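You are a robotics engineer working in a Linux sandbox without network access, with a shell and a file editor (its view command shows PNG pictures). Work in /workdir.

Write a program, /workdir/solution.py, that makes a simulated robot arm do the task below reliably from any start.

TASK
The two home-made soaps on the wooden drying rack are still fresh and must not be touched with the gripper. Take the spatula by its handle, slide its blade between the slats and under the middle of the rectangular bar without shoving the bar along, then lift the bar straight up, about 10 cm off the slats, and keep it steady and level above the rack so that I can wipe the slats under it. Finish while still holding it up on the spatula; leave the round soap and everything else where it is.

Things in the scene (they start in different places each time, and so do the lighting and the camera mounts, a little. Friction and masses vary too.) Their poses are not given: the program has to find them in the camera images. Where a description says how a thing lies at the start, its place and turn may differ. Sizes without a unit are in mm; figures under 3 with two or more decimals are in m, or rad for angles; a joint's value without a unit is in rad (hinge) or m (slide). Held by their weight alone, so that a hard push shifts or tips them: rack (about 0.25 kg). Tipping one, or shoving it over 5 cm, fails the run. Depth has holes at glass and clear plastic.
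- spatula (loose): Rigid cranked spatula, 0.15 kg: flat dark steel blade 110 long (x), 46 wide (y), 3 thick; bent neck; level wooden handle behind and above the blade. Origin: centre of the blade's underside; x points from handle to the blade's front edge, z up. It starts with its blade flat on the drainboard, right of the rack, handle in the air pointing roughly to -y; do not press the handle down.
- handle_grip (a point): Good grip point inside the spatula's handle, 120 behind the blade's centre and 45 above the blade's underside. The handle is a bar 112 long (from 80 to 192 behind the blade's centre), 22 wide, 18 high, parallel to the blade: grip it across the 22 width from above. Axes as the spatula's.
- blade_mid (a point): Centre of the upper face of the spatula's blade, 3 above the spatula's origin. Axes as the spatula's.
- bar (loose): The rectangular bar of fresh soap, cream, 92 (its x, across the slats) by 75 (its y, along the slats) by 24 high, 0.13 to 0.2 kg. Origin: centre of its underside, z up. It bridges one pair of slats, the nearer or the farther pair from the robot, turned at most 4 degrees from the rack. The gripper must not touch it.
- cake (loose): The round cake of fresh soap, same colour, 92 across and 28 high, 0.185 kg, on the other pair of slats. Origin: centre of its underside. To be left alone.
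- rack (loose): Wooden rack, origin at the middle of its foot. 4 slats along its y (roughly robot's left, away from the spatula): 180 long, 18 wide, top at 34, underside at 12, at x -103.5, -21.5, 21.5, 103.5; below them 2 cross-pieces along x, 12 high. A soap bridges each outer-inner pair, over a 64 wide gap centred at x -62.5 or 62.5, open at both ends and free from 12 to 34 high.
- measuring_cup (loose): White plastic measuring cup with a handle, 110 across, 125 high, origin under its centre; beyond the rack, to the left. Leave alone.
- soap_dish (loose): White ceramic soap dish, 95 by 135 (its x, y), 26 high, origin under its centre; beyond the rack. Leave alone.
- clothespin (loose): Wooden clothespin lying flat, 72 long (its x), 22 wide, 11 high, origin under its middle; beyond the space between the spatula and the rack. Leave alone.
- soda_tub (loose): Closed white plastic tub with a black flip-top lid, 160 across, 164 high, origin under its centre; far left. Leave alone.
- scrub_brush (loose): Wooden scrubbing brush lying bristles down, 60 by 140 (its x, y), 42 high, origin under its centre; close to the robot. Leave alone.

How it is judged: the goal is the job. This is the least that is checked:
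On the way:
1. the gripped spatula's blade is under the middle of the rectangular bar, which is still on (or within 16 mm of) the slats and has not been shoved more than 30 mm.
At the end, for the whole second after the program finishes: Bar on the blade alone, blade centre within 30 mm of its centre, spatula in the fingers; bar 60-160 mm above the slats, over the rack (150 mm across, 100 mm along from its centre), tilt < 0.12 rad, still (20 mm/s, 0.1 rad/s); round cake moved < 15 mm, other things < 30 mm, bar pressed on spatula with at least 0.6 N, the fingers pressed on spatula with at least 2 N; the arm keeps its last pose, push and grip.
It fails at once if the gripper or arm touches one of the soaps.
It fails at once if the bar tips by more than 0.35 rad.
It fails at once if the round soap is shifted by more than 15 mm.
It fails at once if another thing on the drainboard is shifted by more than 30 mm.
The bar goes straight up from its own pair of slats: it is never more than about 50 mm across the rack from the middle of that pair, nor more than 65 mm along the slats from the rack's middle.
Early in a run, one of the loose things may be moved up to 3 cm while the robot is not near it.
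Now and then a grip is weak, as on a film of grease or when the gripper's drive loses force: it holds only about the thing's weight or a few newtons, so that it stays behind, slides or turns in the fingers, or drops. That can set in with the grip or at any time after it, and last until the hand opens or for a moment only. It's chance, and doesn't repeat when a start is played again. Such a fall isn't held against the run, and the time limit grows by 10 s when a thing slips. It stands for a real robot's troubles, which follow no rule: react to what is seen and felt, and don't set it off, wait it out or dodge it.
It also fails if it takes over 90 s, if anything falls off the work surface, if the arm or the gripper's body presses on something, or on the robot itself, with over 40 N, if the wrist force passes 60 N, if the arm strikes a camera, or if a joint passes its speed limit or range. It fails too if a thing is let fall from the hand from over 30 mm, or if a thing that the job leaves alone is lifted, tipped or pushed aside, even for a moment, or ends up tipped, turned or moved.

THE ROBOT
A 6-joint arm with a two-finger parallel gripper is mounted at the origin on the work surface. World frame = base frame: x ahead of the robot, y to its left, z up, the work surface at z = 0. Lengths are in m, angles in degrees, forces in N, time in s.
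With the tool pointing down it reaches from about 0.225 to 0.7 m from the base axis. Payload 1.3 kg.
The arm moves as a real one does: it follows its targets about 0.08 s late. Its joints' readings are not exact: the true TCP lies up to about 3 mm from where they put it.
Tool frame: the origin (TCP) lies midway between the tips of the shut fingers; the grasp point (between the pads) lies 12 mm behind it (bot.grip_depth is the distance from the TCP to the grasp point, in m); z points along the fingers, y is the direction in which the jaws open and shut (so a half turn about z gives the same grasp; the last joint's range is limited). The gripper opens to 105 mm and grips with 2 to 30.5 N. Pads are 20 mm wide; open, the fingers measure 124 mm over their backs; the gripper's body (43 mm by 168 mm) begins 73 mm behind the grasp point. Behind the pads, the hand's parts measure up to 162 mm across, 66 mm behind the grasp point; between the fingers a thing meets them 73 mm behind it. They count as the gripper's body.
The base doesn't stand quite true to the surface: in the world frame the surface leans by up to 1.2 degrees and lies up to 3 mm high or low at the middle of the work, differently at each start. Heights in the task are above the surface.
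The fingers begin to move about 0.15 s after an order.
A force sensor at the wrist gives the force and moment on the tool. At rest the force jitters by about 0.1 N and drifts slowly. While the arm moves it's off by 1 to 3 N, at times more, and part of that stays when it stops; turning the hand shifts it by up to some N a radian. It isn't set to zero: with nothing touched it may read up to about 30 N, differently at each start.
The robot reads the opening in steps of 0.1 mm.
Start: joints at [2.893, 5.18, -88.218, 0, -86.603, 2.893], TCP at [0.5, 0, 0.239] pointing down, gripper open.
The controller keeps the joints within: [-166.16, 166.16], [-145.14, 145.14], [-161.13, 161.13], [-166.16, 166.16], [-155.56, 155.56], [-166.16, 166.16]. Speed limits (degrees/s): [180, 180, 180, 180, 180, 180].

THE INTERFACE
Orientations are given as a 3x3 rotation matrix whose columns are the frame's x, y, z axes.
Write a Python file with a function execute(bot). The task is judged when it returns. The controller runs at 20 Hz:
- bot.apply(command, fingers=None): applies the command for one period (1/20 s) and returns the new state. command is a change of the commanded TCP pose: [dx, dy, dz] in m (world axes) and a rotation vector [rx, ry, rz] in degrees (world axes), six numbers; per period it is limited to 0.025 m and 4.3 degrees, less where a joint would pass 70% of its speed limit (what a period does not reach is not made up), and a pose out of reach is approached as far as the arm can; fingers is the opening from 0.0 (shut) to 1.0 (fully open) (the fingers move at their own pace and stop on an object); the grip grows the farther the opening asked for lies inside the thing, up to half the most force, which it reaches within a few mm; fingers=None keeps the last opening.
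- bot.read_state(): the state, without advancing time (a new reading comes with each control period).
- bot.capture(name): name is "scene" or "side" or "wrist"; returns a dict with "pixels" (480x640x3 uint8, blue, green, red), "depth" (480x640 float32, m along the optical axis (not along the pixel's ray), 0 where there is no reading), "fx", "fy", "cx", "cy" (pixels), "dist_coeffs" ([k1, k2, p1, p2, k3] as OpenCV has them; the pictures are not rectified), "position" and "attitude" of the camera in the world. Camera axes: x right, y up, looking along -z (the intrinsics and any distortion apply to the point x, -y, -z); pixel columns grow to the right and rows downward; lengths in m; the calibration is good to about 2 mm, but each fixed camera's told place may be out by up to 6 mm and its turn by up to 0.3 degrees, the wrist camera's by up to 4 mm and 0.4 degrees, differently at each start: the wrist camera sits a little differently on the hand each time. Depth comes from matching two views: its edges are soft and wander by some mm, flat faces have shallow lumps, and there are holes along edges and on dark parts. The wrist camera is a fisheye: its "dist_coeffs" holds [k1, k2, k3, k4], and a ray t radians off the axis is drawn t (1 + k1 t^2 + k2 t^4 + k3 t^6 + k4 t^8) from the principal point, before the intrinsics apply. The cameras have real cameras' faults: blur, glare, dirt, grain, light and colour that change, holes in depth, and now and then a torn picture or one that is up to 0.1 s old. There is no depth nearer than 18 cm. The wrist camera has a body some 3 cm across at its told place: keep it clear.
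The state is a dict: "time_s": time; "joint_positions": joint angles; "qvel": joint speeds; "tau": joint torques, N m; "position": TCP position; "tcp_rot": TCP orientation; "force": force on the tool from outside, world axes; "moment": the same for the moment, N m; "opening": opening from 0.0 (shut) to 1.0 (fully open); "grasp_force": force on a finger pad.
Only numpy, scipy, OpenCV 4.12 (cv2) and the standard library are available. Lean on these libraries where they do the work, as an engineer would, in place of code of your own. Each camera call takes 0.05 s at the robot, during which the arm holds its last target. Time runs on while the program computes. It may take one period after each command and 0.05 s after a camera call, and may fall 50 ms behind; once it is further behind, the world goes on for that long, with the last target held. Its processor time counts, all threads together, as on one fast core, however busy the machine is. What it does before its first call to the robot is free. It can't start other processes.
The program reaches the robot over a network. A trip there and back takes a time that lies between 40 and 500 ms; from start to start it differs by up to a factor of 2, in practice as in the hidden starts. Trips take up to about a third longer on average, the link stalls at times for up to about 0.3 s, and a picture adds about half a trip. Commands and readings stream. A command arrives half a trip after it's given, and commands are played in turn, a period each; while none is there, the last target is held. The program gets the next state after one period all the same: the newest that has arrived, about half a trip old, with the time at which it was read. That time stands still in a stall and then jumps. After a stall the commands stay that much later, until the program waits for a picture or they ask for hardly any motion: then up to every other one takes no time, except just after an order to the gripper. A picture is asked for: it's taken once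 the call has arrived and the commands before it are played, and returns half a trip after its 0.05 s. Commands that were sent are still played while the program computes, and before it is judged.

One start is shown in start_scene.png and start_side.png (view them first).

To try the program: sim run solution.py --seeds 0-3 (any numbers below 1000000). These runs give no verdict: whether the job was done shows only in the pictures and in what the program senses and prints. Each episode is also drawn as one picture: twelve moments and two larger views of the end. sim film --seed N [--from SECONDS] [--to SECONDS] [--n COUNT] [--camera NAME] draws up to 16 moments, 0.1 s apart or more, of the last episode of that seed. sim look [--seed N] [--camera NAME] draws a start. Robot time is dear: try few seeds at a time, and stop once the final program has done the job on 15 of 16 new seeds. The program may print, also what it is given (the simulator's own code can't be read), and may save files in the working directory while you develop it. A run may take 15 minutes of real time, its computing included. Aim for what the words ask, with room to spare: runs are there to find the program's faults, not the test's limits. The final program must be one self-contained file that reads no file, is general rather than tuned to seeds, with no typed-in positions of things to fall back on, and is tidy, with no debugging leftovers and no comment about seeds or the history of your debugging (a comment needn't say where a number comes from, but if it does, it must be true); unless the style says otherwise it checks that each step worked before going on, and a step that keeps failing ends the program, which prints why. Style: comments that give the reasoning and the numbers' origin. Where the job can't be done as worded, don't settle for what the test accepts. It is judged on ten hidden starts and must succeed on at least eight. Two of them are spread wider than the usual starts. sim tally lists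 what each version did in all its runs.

View /workdir/start_scene.png

View /workdir/start_side.png

```bash
cd /workdir; ls -la; sim --help; sim run --help; sim look --help; sim film --help; python3 -V; nproc
```

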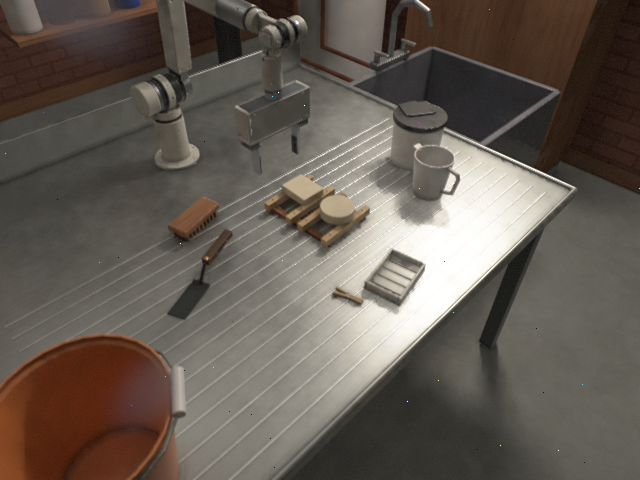

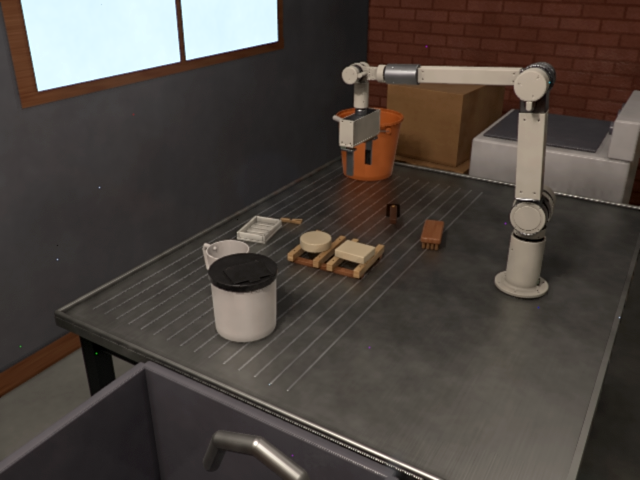

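```text
total 768
drwxr-xr-x  3 agent agent   4096 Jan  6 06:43 .
drwxr-xr-x 23 root  root    4096 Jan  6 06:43 ..
drwxr-xr-x  2 agent agent   4096 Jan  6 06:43 pics
-rw-r--r--  1 agent agent 438585 Jan  1  1970 start_scene.png
-rw-r--r--  1 agent agent 330024 Jan  1  1970 start_side.png
usage: sim [-h] {run,look,film,tally} ...

positional arguments:
  {run,look,film,tally}

options:
  -h, --help            show this help message and exit
usage: sim run [-h] [--seeds SEEDS] [--film] program

positional arguments:
  program

options:
  -h, --help     show this help message and exit
  --seeds SEEDS
  --film
usage: sim look [-h] [--seed SEED] [--camera CAMERA]

options:
  -h, --help       show this help message and exit
  --seed SEED
  --camera CAMERA
usage: sim film [-h] [--seed SEED] [--from START] [--to STOP] [--n N]
                [--camera CAMERA]

options:
  -h, --help       show this help message and exit
  --seed SEED
  --from START
  --to STOP
  --n N
  --camera CAMERA
Python 3.13.15
4
```

```bash
cd /workdir; mkdir -p d; cat > probe.py <<'E'
import numpy as np, pickle, time, os
def execute(bot):
    s=bot.read_state(); print(s, bot.grip_depth, [a for a in dir(bot) if not a.startswith('_')])
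    out={}
    for n in ("scene","side","wrist"):
        c=bot.capture(n); out[n]=c
        print(n,{k:v for k,v in c.items() if k not in("pixels","depth")}, bot.read_state()["time_s"])
    out['s']=bot.read_state()
    k=len(os.listdir('d'))
    pickle.dump(out,open(f'd/p{k}.pkl','wb'))
E
sim run probe.py --seeds 0; ls d pics; for s in 1 2 3; do sim look --seed $s; done
```

```text
seed 0: ran (3.1 s)
  peaks (forces smoothed over 0.04 s; joint_speed as a share of its limit): {'wrist_N': 0.02, 'joint_speed': 0.0}
  printed:
    {'time_s': 0.0, 'joint_positions': array([ 2.89377809e+00,  5.21037298e+00, -8.83431773e+01,  7.18598707e-03,
           -8.66026009e+01,  2.89313166e+00]), 'qvel': array([ 0.05352681, -0.03036014, -0.05080418, -0.0512327 , -0.07585894,
           -0.00952947]), 'tau': array([-1.00439390e-01, -1.17189230e+01,  8.24937240e+00, -3.59838947e-01,
            1.33670308e-03,  1.43839149e-03]), 'position': array([4.99327996e-01, 1.39418418e-05, 2.37204882e-01]), 'tcp_rot': array([[ 9.99996278e-01,  3.69641495e-06, -2.72819324e-03],
           [ 3.66219324e-06, -1.00000000e+00, -1.25487232e-05],
           [-2.72819329e-03,  1.25386853e-05, -9.99996278e-01]]), 'force': array([  3.47059678,   6.50503379, -10.88537685]), 'moment': array([ 0.12369779, -0.09029999, -0.01400864]), 'grasp_force': 0.0, 'opening': 1.000342661336379} 0.0115 ['PlanningError', 'apply', 'capture', 'grip_depth', 'read_state']
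    scene {'fx': 489.59, 'fy': 489.59, 'cx': 316.41, 'cy': 217.19, 'dist_coeffs': array([0., 0., 0., 0., 0.]), 'position': array([ 1.2361799 , -0.63023092,  0.86258728]), 'attitude': array([[ 0.7133504 , -0.45653182,  0.53170472],
           [ 0.70070576,  0.45170509, -0.55224446],
           [ 0.01194343,  0.76651237,  0.64211848]])} 0.4167
    side {'fx': 606.52, 'fy': 605.8133333333333, 'cx': 315.26, 'cy': 224.84666666666666, 'dist_coeffs': array([0., 0., 0., 0., 0.]), 'position': array([-0.26507411,  1.49818821,  0.84533491]), 'attitude': array([[-0.86393713,  0.20817913, -0.45855653],
           [-0.50348848, -0.37619159,  0.77780411],
           [-0.01058253,  0.90285178,  0.42982167]])} 1.0333
    wrist {'fx': 419.3, 'fy': 419.0, 'cx': 319.5, 'cy': 239.5, 'dist_coeffs': array([-0.012,  0.   ,  0.   ,  0.   ]), 'position': array([ 0.56665121, -0.0166831 ,  0.38114155]), 'attitude': array([[ 7.87790950e-04,  9.66412470e-01,  2.56994781e-01],
           [-9.99999629e-01,  6.71544788e-04,  5.40094237e-04],
           [ 3.49370300e-04, -2.56995111e-01,  9.66412640e-01]])} 1.625
1 run
d:
p0.pkl

pics:
picture: /workdir/pics/look_1.png
picture: /workdir/pics/look_2.png
picture: /workdir/pics/look_3.png
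```

```bash
cd /workdir; cat > v.py <<'E'
import pickle,cv2,numpy as np,sys
o=pickle.load(open(sys.argv[1],'rb'))
rows=[]
for n in ("scene","side","wrist"):
    c=o[n]; d=c['depth']; lo,hi=np.percentile(d[d>0],[1,80])
    dv=cv2.applyColorMap(np.clip((d-lo)/(hi-lo)*255,0,255).astype(np.uint8),cv2.COLORMAP_TURBO); dv[d==0]=0
    rows.append(np.hstack([c['pixels'],dv]))
cv2.imwrite('v.png',np.vstack(rows))
E
python3 v.py d/p0.pkl; python3 -c "
import cv2,numpy as np
a=[cv2.imread(f'pics/look_{i}.png') for i in (1,2,3)]
print(a[0].shape)
cv2.imwrite('l.png',np.vstack(a))"
```

View /workdir/v.png

View /workdir/l.png

```text
(480, 640, 3)
```

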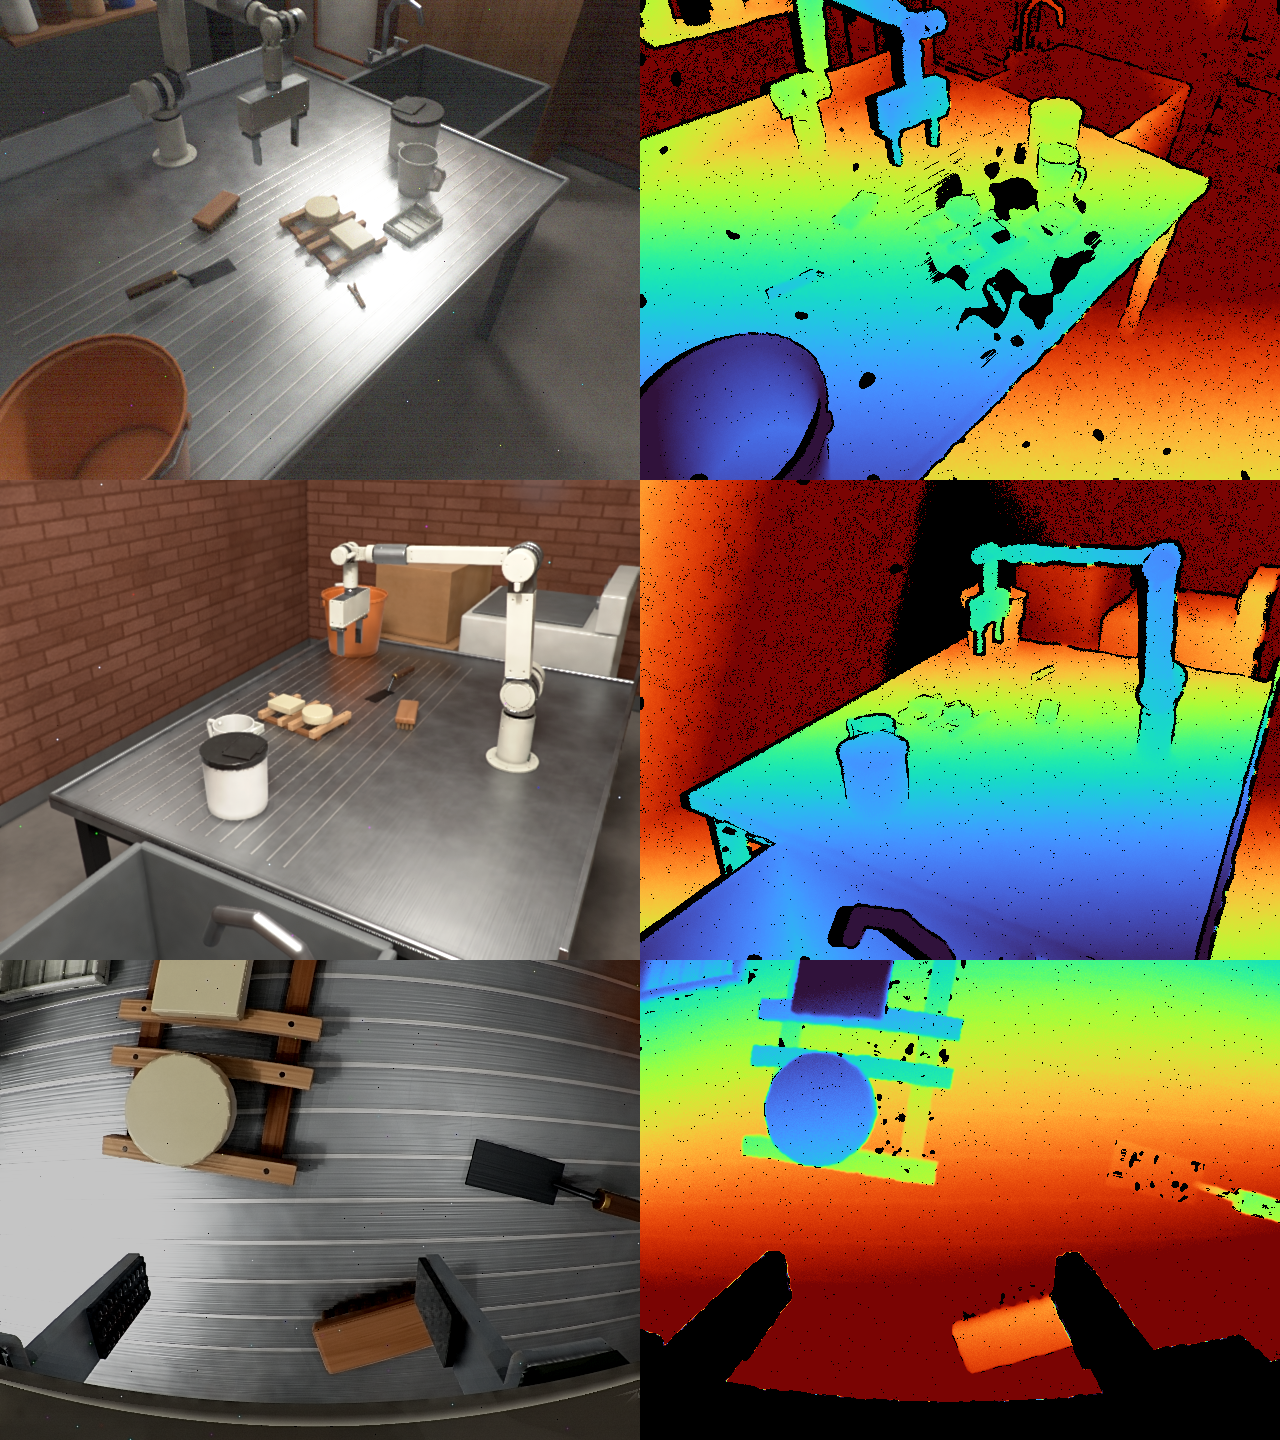

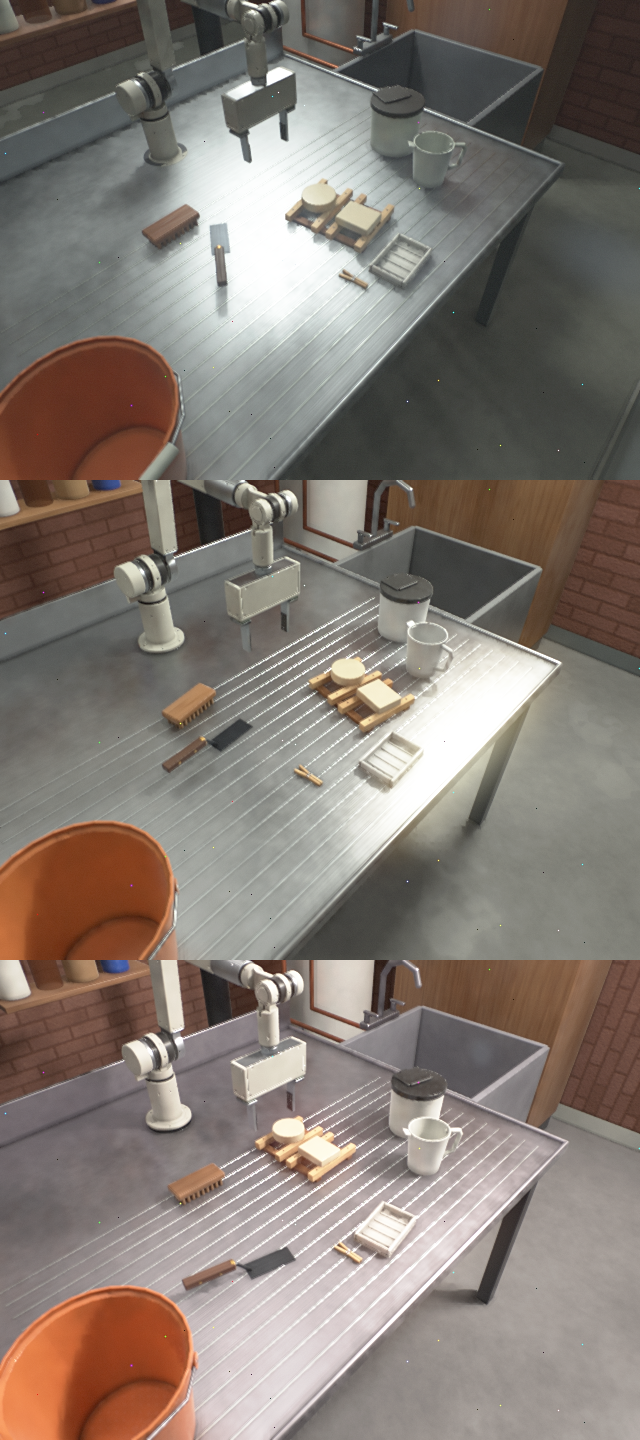

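```bash
cd /workdir; for s in $(seq 4 19); do sim look --seed $s >/dev/null; done; python3 -c "
import cv2,numpy as np
a=[cv2.imread(f'pics/look_{i}.png')[70:380,80:500] for i in range(4,20)]
for i,x in enumerate(a): a[i]=cv2.putText(x.copy(),str(i+4),(5,20),0,.7,(0,255,255),2)
cv2.imwrite('l.png',np.vstack([np.hstack(a[i:i+4]) for i in range(0,16,4)]))
s=cv2.imread('start_scene.png')[170:340,140:300]; t=cv2.imread('start_side.png')[150:320,320:480]
cv2.imwrite('v.png',cv2.resize(np.hstack([s,t]),None,fx=4,fy=4,interpolation=cv2.INTER_CUBIC))"; sim tally
```

View /workdir/l.png

View /workdir/v.png

```text
version 1, probe.py: 1 runs, on seeds 0; peak wrist force 0 N, highest fall 0 mm, largest shift of a thing to be left alone 0 mm
The program as it stands hasn't run.
```

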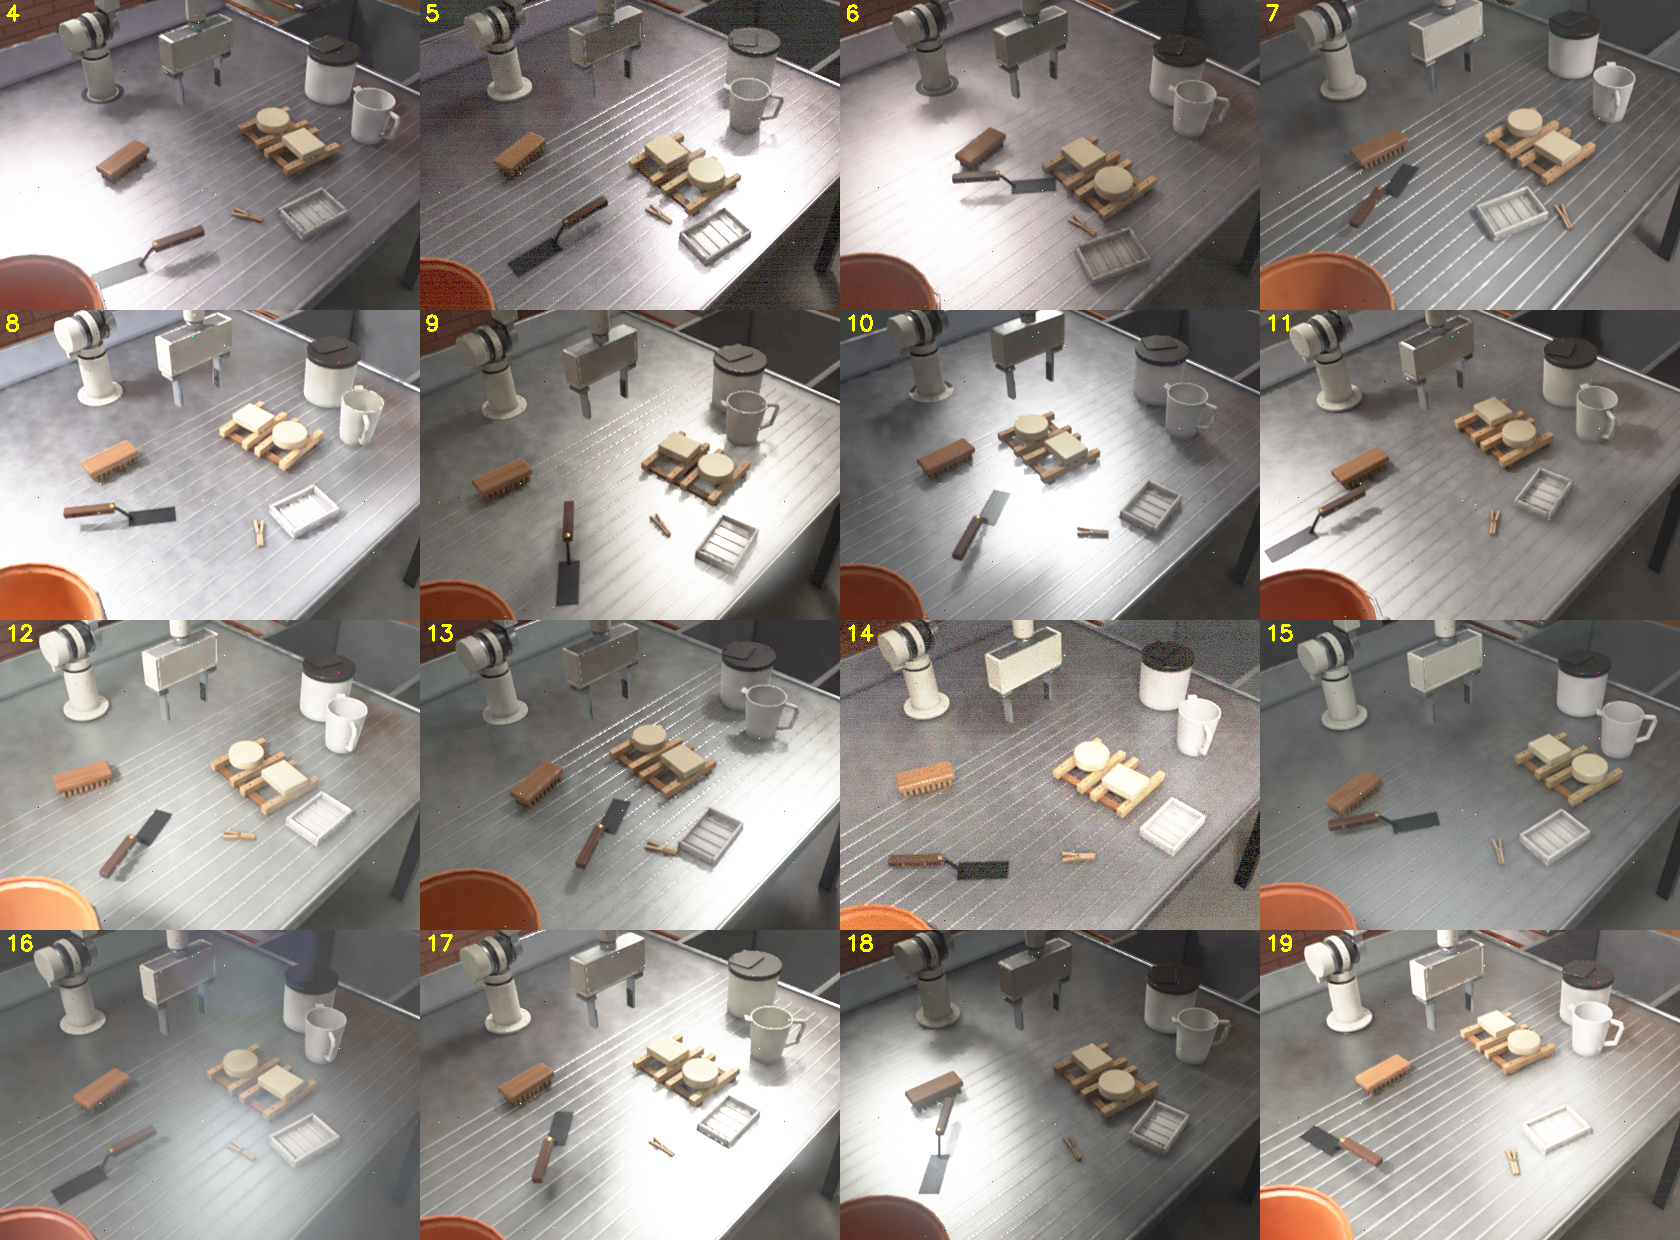

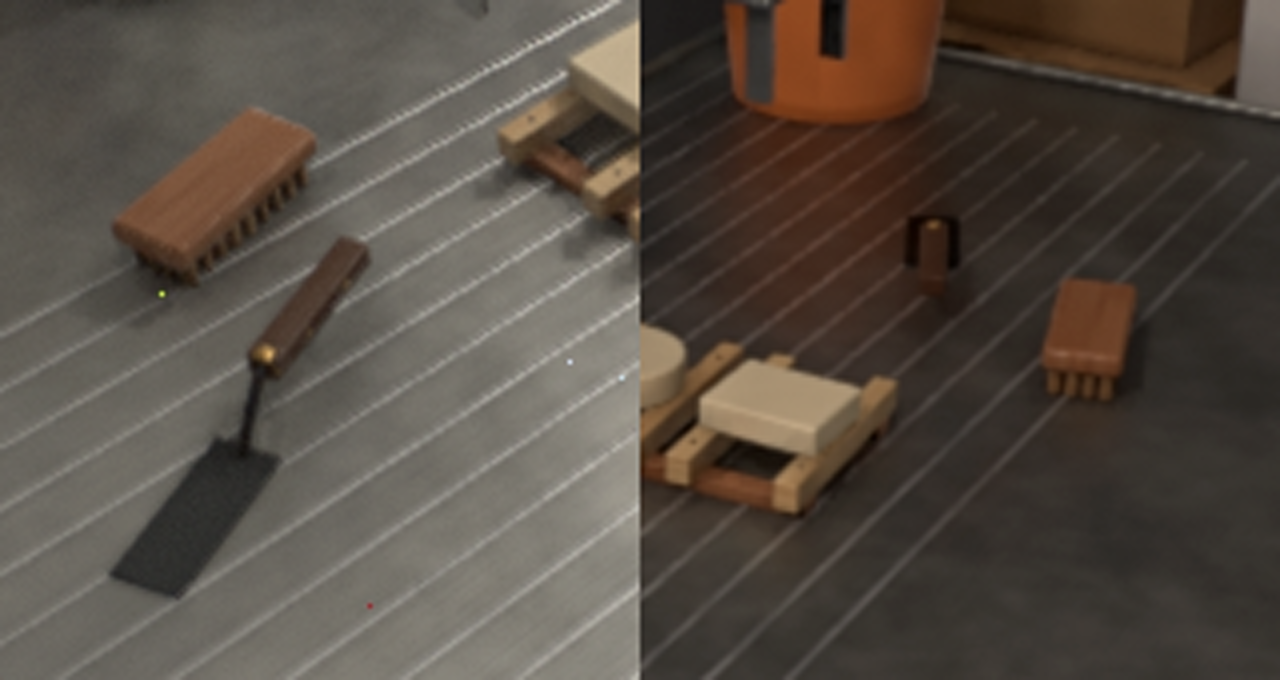

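```bash
cd /workdir; cat > lib0.py <<'E'
import numpy as np,cv2
def rays(c,fish):
    u,v=np.meshgrid(np.arange(640.),np.arange(480.))
    x=(u-c['cx'])/c['fx'];y=(v-c['cy'])/c['fy']
    if fish:
        K=np.eye(3)
        p=cv2.fisheye.undistortPoints(np.dstack([x,y]).reshape(-1,1,2),K,np.asarray(c['dist_coeffs'],float)).reshape(480,640,2)
        x,y=p[...,0],p[...,1]
    return np.dstack([x,-y,-np.ones_like(x)])
def cloud(c,fish):
    return (rays(c,fish)*c['depth'][...,None])@c['attitude'].T+c['position']
E
cat > t.py <<'E'
from lib0 import *
import pickle
o=pickle.load(open('d/p0.pkl','rb'))
ims=[]
for n in ('wrist','scene'):
    c=o[n];P=cloud(c,n=='wrist');ok=c['depth']>0
    m=ok&(abs(P[...,2])<.02)&(P[...,0]>.2)&(P[...,0]<.8)&(abs(P[...,1])<.45)
    Q=P[m];w=np.ones(len(Q),bool)
    for t in (.01,.005,.003,.003):
        A=np.c_[Q[:,:2],np.ones(len(Q))];k=np.linalg.lstsq(A[w],Q[w,2],rcond=None)[0];r=Q[:,2]-A@k;w=abs(r)<t
    print(n,k,r[w].std())
    h=P[...,2]-P[...,:2]@k[:2]-k[2]
    a=cv2.applyColorMap(np.clip((h+.005)/.075*255,0,255).astype(np.uint8),cv2.COLORMAP_TURBO);a[~ok]=0
    b=cv2.applyColorMap(np.clip((h+.005)/.01*255,0,255).astype(np.uint8),cv2.COLORMAP_TURBO);b[~ok]=0
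    ims.append(np.hstack([a,b]))
    if n=='wrist':
        for (u,v) in[(200,20),(180,150),(280,63),(280,113),(270,208),(278,160),(620,245),(515,215),(380,370)]: print(u,v,P[v,u],h[v,u])
cv2.imwrite('v.png',np.vstack(ims))
E
python3 t.py
```

View /workdir/v.png

```text
wrist [-0.00381898  0.02275046  0.00392804] 0.0008819310453001916
200 20 [0.6588308  0.07659785 0.06055497] 0.057400353335040365
180 150 [0.55463415 0.09188299 0.06471165] 0.06081136376401613
280 63 [0.62380665 0.01552068 0.03450579] 0.032606951228676365
280 113 [0.58151764 0.01529588 0.0369863 ] 0.03493107127106826
270 208 [0.50204443 0.02489316 0.03485136] 0.03227428618569446
278 160 [0.54105065 0.01955816 0.01352   ] 0.011213262487046245
620 245 [ 0.47256296 -0.32115557  0.04821959] 0.05340269590786926
515 215 [ 0.49101718 -0.21259317  0.00070611] 0.0034898457976156724
380 370 [ 0.34755386 -0.07473367  0.04222679] 0.04132627478015664
scene [-0.00219143  0.01506094  0.00987524] 0.0015708867325956324
```

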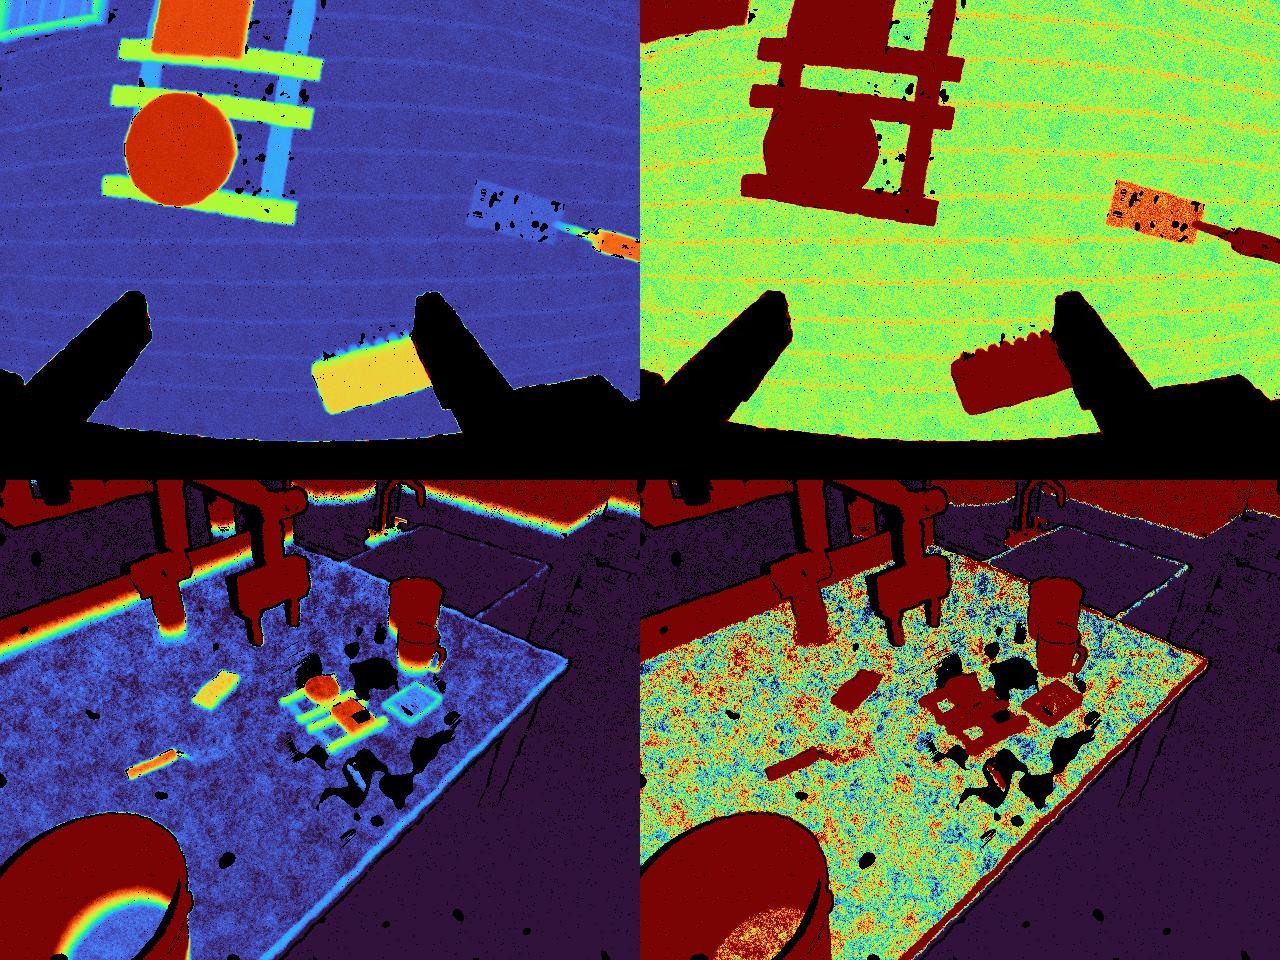

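```bash
cd /workdir; cat > core.py <<'E'
import cv2
import numpy as np
from scipy.optimize import least_squares
from scipy.spatial.transform import Rotation
cv2.setNumThreads(1)
DT=0.05
DOWN=np.diag([1.,-1.,-1.])
def rot(axis,deg): return Rotation.from_euler(axis,deg,degrees=True).as_matrix()
def heading(deg): return np.array([np.cos(np.radians(deg)),np.sin(np.radians(deg))])
def wrap(d): return (d+180)%360-180
def local(xy,o,yaw): return (xy-o)@rot('z',yaw)[:2,:2]
_R={}
def rays(c):
    key=(c['fx'],c['fy'],c['cx'],c['cy'])
    if key not in _R:
        u,v=np.meshgrid(np.arange(640.),np.arange(480.))
        p=np.dstack([(u-c['cx'])/c['fx'],(v-c['cy'])/c['fy']]).reshape(-1,1,2)
        p=cv2.fisheye.undistortPoints(p,np.eye(3),np.asarray(c['dist_coeffs'],float)[:4]).reshape(480,640,2)
        _R[key]=np.dstack([p[...,0],-p[...,1],-np.ones((480,640))]).astype(np.float32)
    return _R[key]
class View:
    def __init__(s,c):
        s.c=c; d=c['depth']; ok=d>0
        P=(rays(c)[ok]*d[ok][:,None])@c['attitude'].T+c['position']
        P=P[(P[:,0]>.1)&(P[:,0]<.9)&(abs(P[:,1])<.65)&(P[:,2]>-.04)]
        Q=P[P[:,2]<.03][::15];A=np.c_[Q[:,:2],np.ones(len(Q))]
        w=abs(Q[:,2]-np.median(Q[:,2]))<.008
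        for t in(.005,.003,.002,.002):
            k=np.linalg.lstsq(A[w],Q[w,2],rcond=None)[0];w=abs(Q[:,2]-A@k)<t
        s.k=k;s.xy=P[:,:2];s.h=P[:,2]-s.xy@k[:2]-k[2]
    def blobs(s,lo,hi):
        m=(s.h>lo)&(s.h<hi);xy=s.xy[m];h=s.h[m]
        ij=((xy-[.1,-.65])/.002).astype(int)
        g=np.zeros((401,651),np.uint8);g[ij[:,0],ij[:,1]]=1
        g=cv2.morphologyEx(g,cv2.MORPH_CLOSE,np.ones((3,3),np.uint8))
        g=cv2.morphologyEx(g,cv2.MORPH_OPEN,np.ones((3,3),np.uint8))
        n,lab,st,_=cv2.connectedComponentsWithStats(g)
        l=lab[ij[:,0],ij[:,1]]
        out=[]
        for i in range(1,n):
            if st[i,4]<200: continue
            p=xy[l==i]
            c,(a,b),ang=cv2.minAreaRect((p*1000).astype(np.float32))
            if a<b:a,b,ang=b,a,ang+90
            out.append(dict(c=np.array(c)/1000,L=a/1000,W=b/1000,yaw=ang,fill=st[i,4]*4/((a+2)*(b+2)),h=np.median(h[l==i]),p=p))
        return out
def find_spatula(v):
    for b in v.blobs(.047,.061):
        if not(.095<b['L']<.135 and .015<b['W']<.032):continue
        p=b['p'];c=p.mean(0);e=np.linalg.eigh(np.cov(p.T))[1][:,1];yaw=np.degrees(np.arctan2(e[1],e[0]))
        q=local(v.xy,b['c'],yaw)
        sc=[np.sum((abs(q[:,1])<.008)&(abs(sg*q[:,0]-.07)<.012)&(v.h>.008)&(v.h<.046)) for sg in(1,-1)]
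        if sc[1]>sc[0]:yaw+=180
        q=local(p,c,yaw);rear=np.percentile(q[:,0],.5)
        print('spat',b['L'],b['W'],b['h'],sc)
        return c+heading(yaw)*(rear+.192),wrap(yaw)
def find_soap(v):
    bar=cake=None
    for b in v.blobs(.050,.070):
        print({k:np.round(x,3) for k,x in b.items() if k!='p'})
        if abs(b['L']-.092)<.01 and abs(b['W']-.075)<.009 and b['fill']>.85:bar=b
        elif abs(b['L']-.092)<.01 and abs(b['W']-.092)<.009:cake=b
    return bar,cake
class Arm:
    def __init__(s,bot):
        s.bot=bot;s.st=bot.read_state();s.p=s.st['position'].copy();s.R=s.st['tcp_rot'].copy();s.yaw=0.;s.pitch=0.;s.log=[]
    def step(s,p,R,f=None):
        s.st=s.bot.apply(np.r_[p-s.p,Rotation.from_matrix(R@s.R.T).as_rotvec(degrees=True)],f);s.p=p;s.R=R
        s.log.append((s.st,p,R))
    def move(s,p,yaw=None,pitch=None,v=.25,w=70,f=None):
        p=np.array(p,float);yaw=s.yaw if yaw is None else yaw;pitch=s.pitch if pitch is None else pitch
        T=max(np.linalg.norm(p-s.p)/v,np.hypot(yaw-s.yaw,pitch-s.pitch)/w)*np.pi/2
        n=max(int(np.ceil(T/DT)),6);p0=s.p
        for i in range(1,n+1):
            a=(1-np.cos(np.pi*i/n))/2
            s.step(p0+(p-p0)*a,rot('z',s.yaw+(yaw-s.yaw)*a)@rot('y',s.pitch+(pitch-s.pitch)*a)@DOWN,f)
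        s.yaw=yaw;s.pitch=pitch
    def wait(s,t,f=None):
        for _ in range(round(t/DT)):s.step(s.p,s.R,f)
E
cat > exp.py <<'E'
import pickle
def execute(bot):
    np.set_printoptions(precision=4,suppress=True,linewidth=160)
    import os
    a=Arm(bot);caps=[];name=f"d/e{len(os.listdir('d'))}.pkl"
    def cap(tag,cam='wrist'):
        a.wait(.3);c=bot.capture(cam);s=bot.read_state();caps.append((tag,c,s,a.p,a.R))
        print(tag,round(s['time_s'],2),'err',(s['position']-a.p)*1000,Rotation.from_matrix(s['tcp_rot']@a.R.T).as_rotvec(degrees=True),'F',s['force'],s['moment'],s['grasp_force'],s['opening']*105,s['joint_positions'].round(0));return c
    try:
        a.move([.44,-.1,.34],0,-12)
        v=View(cap('survey'));print(v.k)
        o,yaw=find_spatula(v);bar,cake=find_soap(v);print(o,yaw)
        g=o-heading(yaw)*.1
        yaw=wrap(yaw+25)-25
        a.move([*g,.16],yaw,-12,f=.5)
        v=View(cap('close'));print(v.k);o,y2=find_spatula(v);yaw+=wrap(y2-yaw);print(o,yaw)
        g=o-heading(yaw)*.1
        z0=o@v.k[:2]+v.k[2]
        a.move([*g,.10],yaw,0);cap('above')
        a.move([*g,z0+.045-.0115],v=.1);cap('down')
        a.wait(1.2,0.);cap('grip')
        a.move([*g,z0+.045-.0115+.03],v=.05);cap('lift')
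        a.move([*g,.13],v=.1);cap('lift2')
        ry=wrap(2*(bar['yaw']))/2+90
        a.move([*(bar['c']-heading(ry)*.16),.16],ry,v=.15,w=50);v=View(cap('rack'));print(v.k)
        bar,cake=find_soap(v) if False else (bar,cake)
        z0=bar['c']@v.k[:2]+v.k[2]
        a.move([*(bar['c']-heading(ry)*.215),.12]);cap('pre')
        a.move([*(bar['c']-heading(ry)*.215),z0+.0335+.022],v=.08);cap('low');cap('lows','scene');cap('lowd','side')
        a.move([*(bar['c']-heading(ry)*.16),z0+.0335+.022],v=.05);cap('half')
        a.move([*(bar['c']-heading(ry)*.095),z0+.0335+.022],v=.05);cap('in')
        a.move(a.p+[0,0,.02],v=.02);cap('up1')
        a.move(a.p+[0,0,.09],v=.05);cap('up2');a.wait(3);cap('up3');cap('ups','scene');cap('upd','side')
    finally:
        pickle.dump((caps,a.log),open(name,'wb'));print(name)
E
cat core.py exp.py > x.py; sim run x.py --seeds 0
```

```text
seed 0: ran (43.07 s, 0.12 s of it while the program computed)
  peaks (forces smoothed over 0.04 s; joint_speed as a share of its limit): {'wrist_N': 3.06, 'joint_speed': 0.52}
  printed:
    survey 1.71 err [0.6232 0.0909 1.3018] [-0.0035 -0.1642  0.0122] F [  3.6034   6.7931 -10.7209] [0.1248 0.0914 0.0306] 0.0 105.0359794403198 [-11. -13. -93.   2. -87. -11.]
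    [-0.0022  0.0228  0.0042]
    spat 0.1139245376586914 0.022339651107788086 0.053695582532087935 [np.int64(160), np.int64(20)]
    {'c': array([ 0.466, -0.347]), 'L': np.float64(0.11), 'W': np.float64(0.022), 'yaw': np.float64(77.826), 'fill': np.float64(0.85), 'h': np.float64(0.054)}
    {'c': array([0.556, 0.098]), 'L': np.float64(0.094), 'W': np.float64(0.093), 'yaw': np.float64(102.526), 'fill': np.float64(0.767), 'h': np.float64(0.062)}
    {'c': array([0.677, 0.078]), 'L': np.float64(0.094), 'W': np.float64(0.078), 'yaw': np.float64(172.019), 'fill': np.float64(0.911), 'h': np.float64(0.058)}
    [ 0.4942 -0.2122] 78.40433516810333
    close 4.43 err [0.4932 0.0952 1.5318] [ 0.1564 -0.055  -0.0113] F [ -2.4804   3.7538 -10.9883] [-0.108   0.0217  0.0042] 0.0 52.5179897201599 [ -36.   23.  -77.   11.  -85. -116.]
    [-0.0036  0.0185  0.0056]
    spat 0.11347573852539063 0.021939504623413087 0.053831688727347206 [np.int64(448), np.int64(37)]
    [ 0.5009 -0.2345] 78.0289151798683
    above 5.88 err [ 0.7467 -0.4256  1.418 ] [ 0.1442 -0.0422 -0.0182] F [ -2.2215   3.3964 -10.8296] [ 0.0732 -0.0146 -0.0208] 0.0 52.5179897201599 [ -32.   24.  -83.    0.  -73. -110.]
    down 7.92 err [ 0.653  -0.0314  1.1945] [ 0.1483 -0.0223 -0.0152] F [ -2.0159   3.7104 -10.8907] [ 0.072  -0.0328 -0.0217] 0.0 52.5179897201599 [ -32.   28.  -86.    0.  -66. -110.]
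    grip 10.1 err [ 0.6811 -0.0215  1.18  ] [ 0.1462 -0.0263  0.0298] F [ -2.1746   3.4873 -10.9672] [ 0.083  -0.0065 -0.027 ] 15.11547714471817 22.02741290691034 [ -32.   28.  -86.    0.  -66. -110.]
    lift 11.97 err [0.6536 0.059  1.2787] [ 0.1562 -0.0294  0.0051] F [ -2.2452   3.7151 -12.7459] [-0.0152 -0.0075 -0.0181] 15.117490589618683 22.02741290691034 [ -32.   26.  -85.    0.  -69. -110.]
    lift2 14.06 err [0.7124 0.0691 1.3461] [ 0.1599 -0.0398 -0.0072] F [ -2.3965   3.5215 -12.5222] [-0.0195  0.0057 -0.0186] 15.117967128753662 22.02741290691034 [ -32.   23.  -81.    0.  -76. -110.]
    rack 18.24 err [ 0.6211 -0.074   1.225 ] [ 0.1509 -0.01   -0.0065] F [ -2.6722   3.3332 -12.5887] [-0.0186  0.0088 -0.018 ] 15.118072628974915 22.02741290691034 [ -5.  36. -60.   0. -85. -87.]
    [-0.008   0.0184  0.0072]
    pre 19.61 err [ 0.3598 -0.8641  0.5586] [ 0.1599  0.0461 -0.0755] F [ -2.3901   3.5186 -12.5338] [-0.0158 -0.0044 -0.0287] 15.117561221122742 22.02741290691034 [-10.  37. -63.   0. -80. -92.]
    low 21.76 err [0.6987 0.0017 1.2666] [ 0.154  -0.0219  0.0026] F [ -2.5952   3.5553 -12.266 ] [-0.0083 -0.0037 -0.0173] 15.118186175823212 22.02741290691034 [-10.  40. -67.   0. -74. -92.]
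    lows 22.78 err [ 0.6969 -0.0015  1.2665] [ 0.154  -0.0218  0.0022] F [ -2.4298   3.473  -12.4143] [-0.012   0.0015 -0.0225] 15.117883086204529 22.02741290691034 [-10.  40. -67.   0. -74. -92.]
    lowd 23.74 err [0.6966 0.0007 1.2649] [ 0.1541 -0.0217  0.0024] F [ -2.4598   3.5075 -12.3859] [-0.0216 -0.0009 -0.0181] 15.118018984794617 22.02741290691034 [-10.  40. -67.   0. -74. -92.]
    half 26.38 err [ 0.5547 -0.0001  1.2183] [ 0.1548 -0.0117 -0.0018] F [ -2.3207   3.0122 -12.2565] [-0.0325  0.0036 -0.0178] 15.118118226528168 22.02741290691034 [ -5.  39. -67.   0. -74. -87.]
    in 29.4 err [0.6682 0.0253 1.2834] [ 0.1662 -0.0202 -0.0073] F [ -2.4933   2.8238 -12.3969] [-0.0348  0.0082 -0.0192] 15.118001997470856 22.02741290691034 [  1.  40. -66.   0. -74. -81.]
    up1 31.82 err [ 0.6193 -0.0761  1.2165] [ 0.1356 -0.0106 -0.0055] F [ -2.4384   3.2359 -13.8452] [-0.1459  0.027  -0.0152] 15.249482989311218 21.911479154768703 [  1.  39. -65.   0. -76. -81.]
    up2 35.71 err [0.6573 0.1046 1.2756] [ 0.1663 -0.018   0.0189] F [ -2.637    2.9195 -12.678 ] [-0.0111 -0.0026 -0.0171] 15.249705612659454 21.911479154768703 [  1.  36. -58.   0. -86. -81.]
    up3 39.63 err [0.6576 0.0464 1.282 ] [ 0.1548 -0.0179  0.0045] F [ -2.4929   3.1398 -12.3758] [-0.0054  0.0019 -0.0172] 15.249628722667694 21.911479154768703 [  1.  36. -58.   0. -86. -81.]
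    ups 40.54 err [0.658  0.048  1.2813] [ 0.155  -0.018   0.0047] F [ -2.6028   3.0755 -12.3273] [-0.0044  0.0016 -0.0179] 15.249591171741486 21.911479154768703 [  1.  36. -58.   0. -86. -81.]
    upd 41.5 err [0.6574 0.0484 1.2796] [ 0.1548 -0.0177  0.0049] F [ -2.5734   3.1994 -12.4214] [ 0.0002 -0.003  -0.0191] 15.249617993831635 21.911479154768703 [  1.  36. -58.   0. -86. -81.]
    d/e1.pkl
seed 0 drawn, picture: /workdir/pics/film_2_0.png
1 run
```

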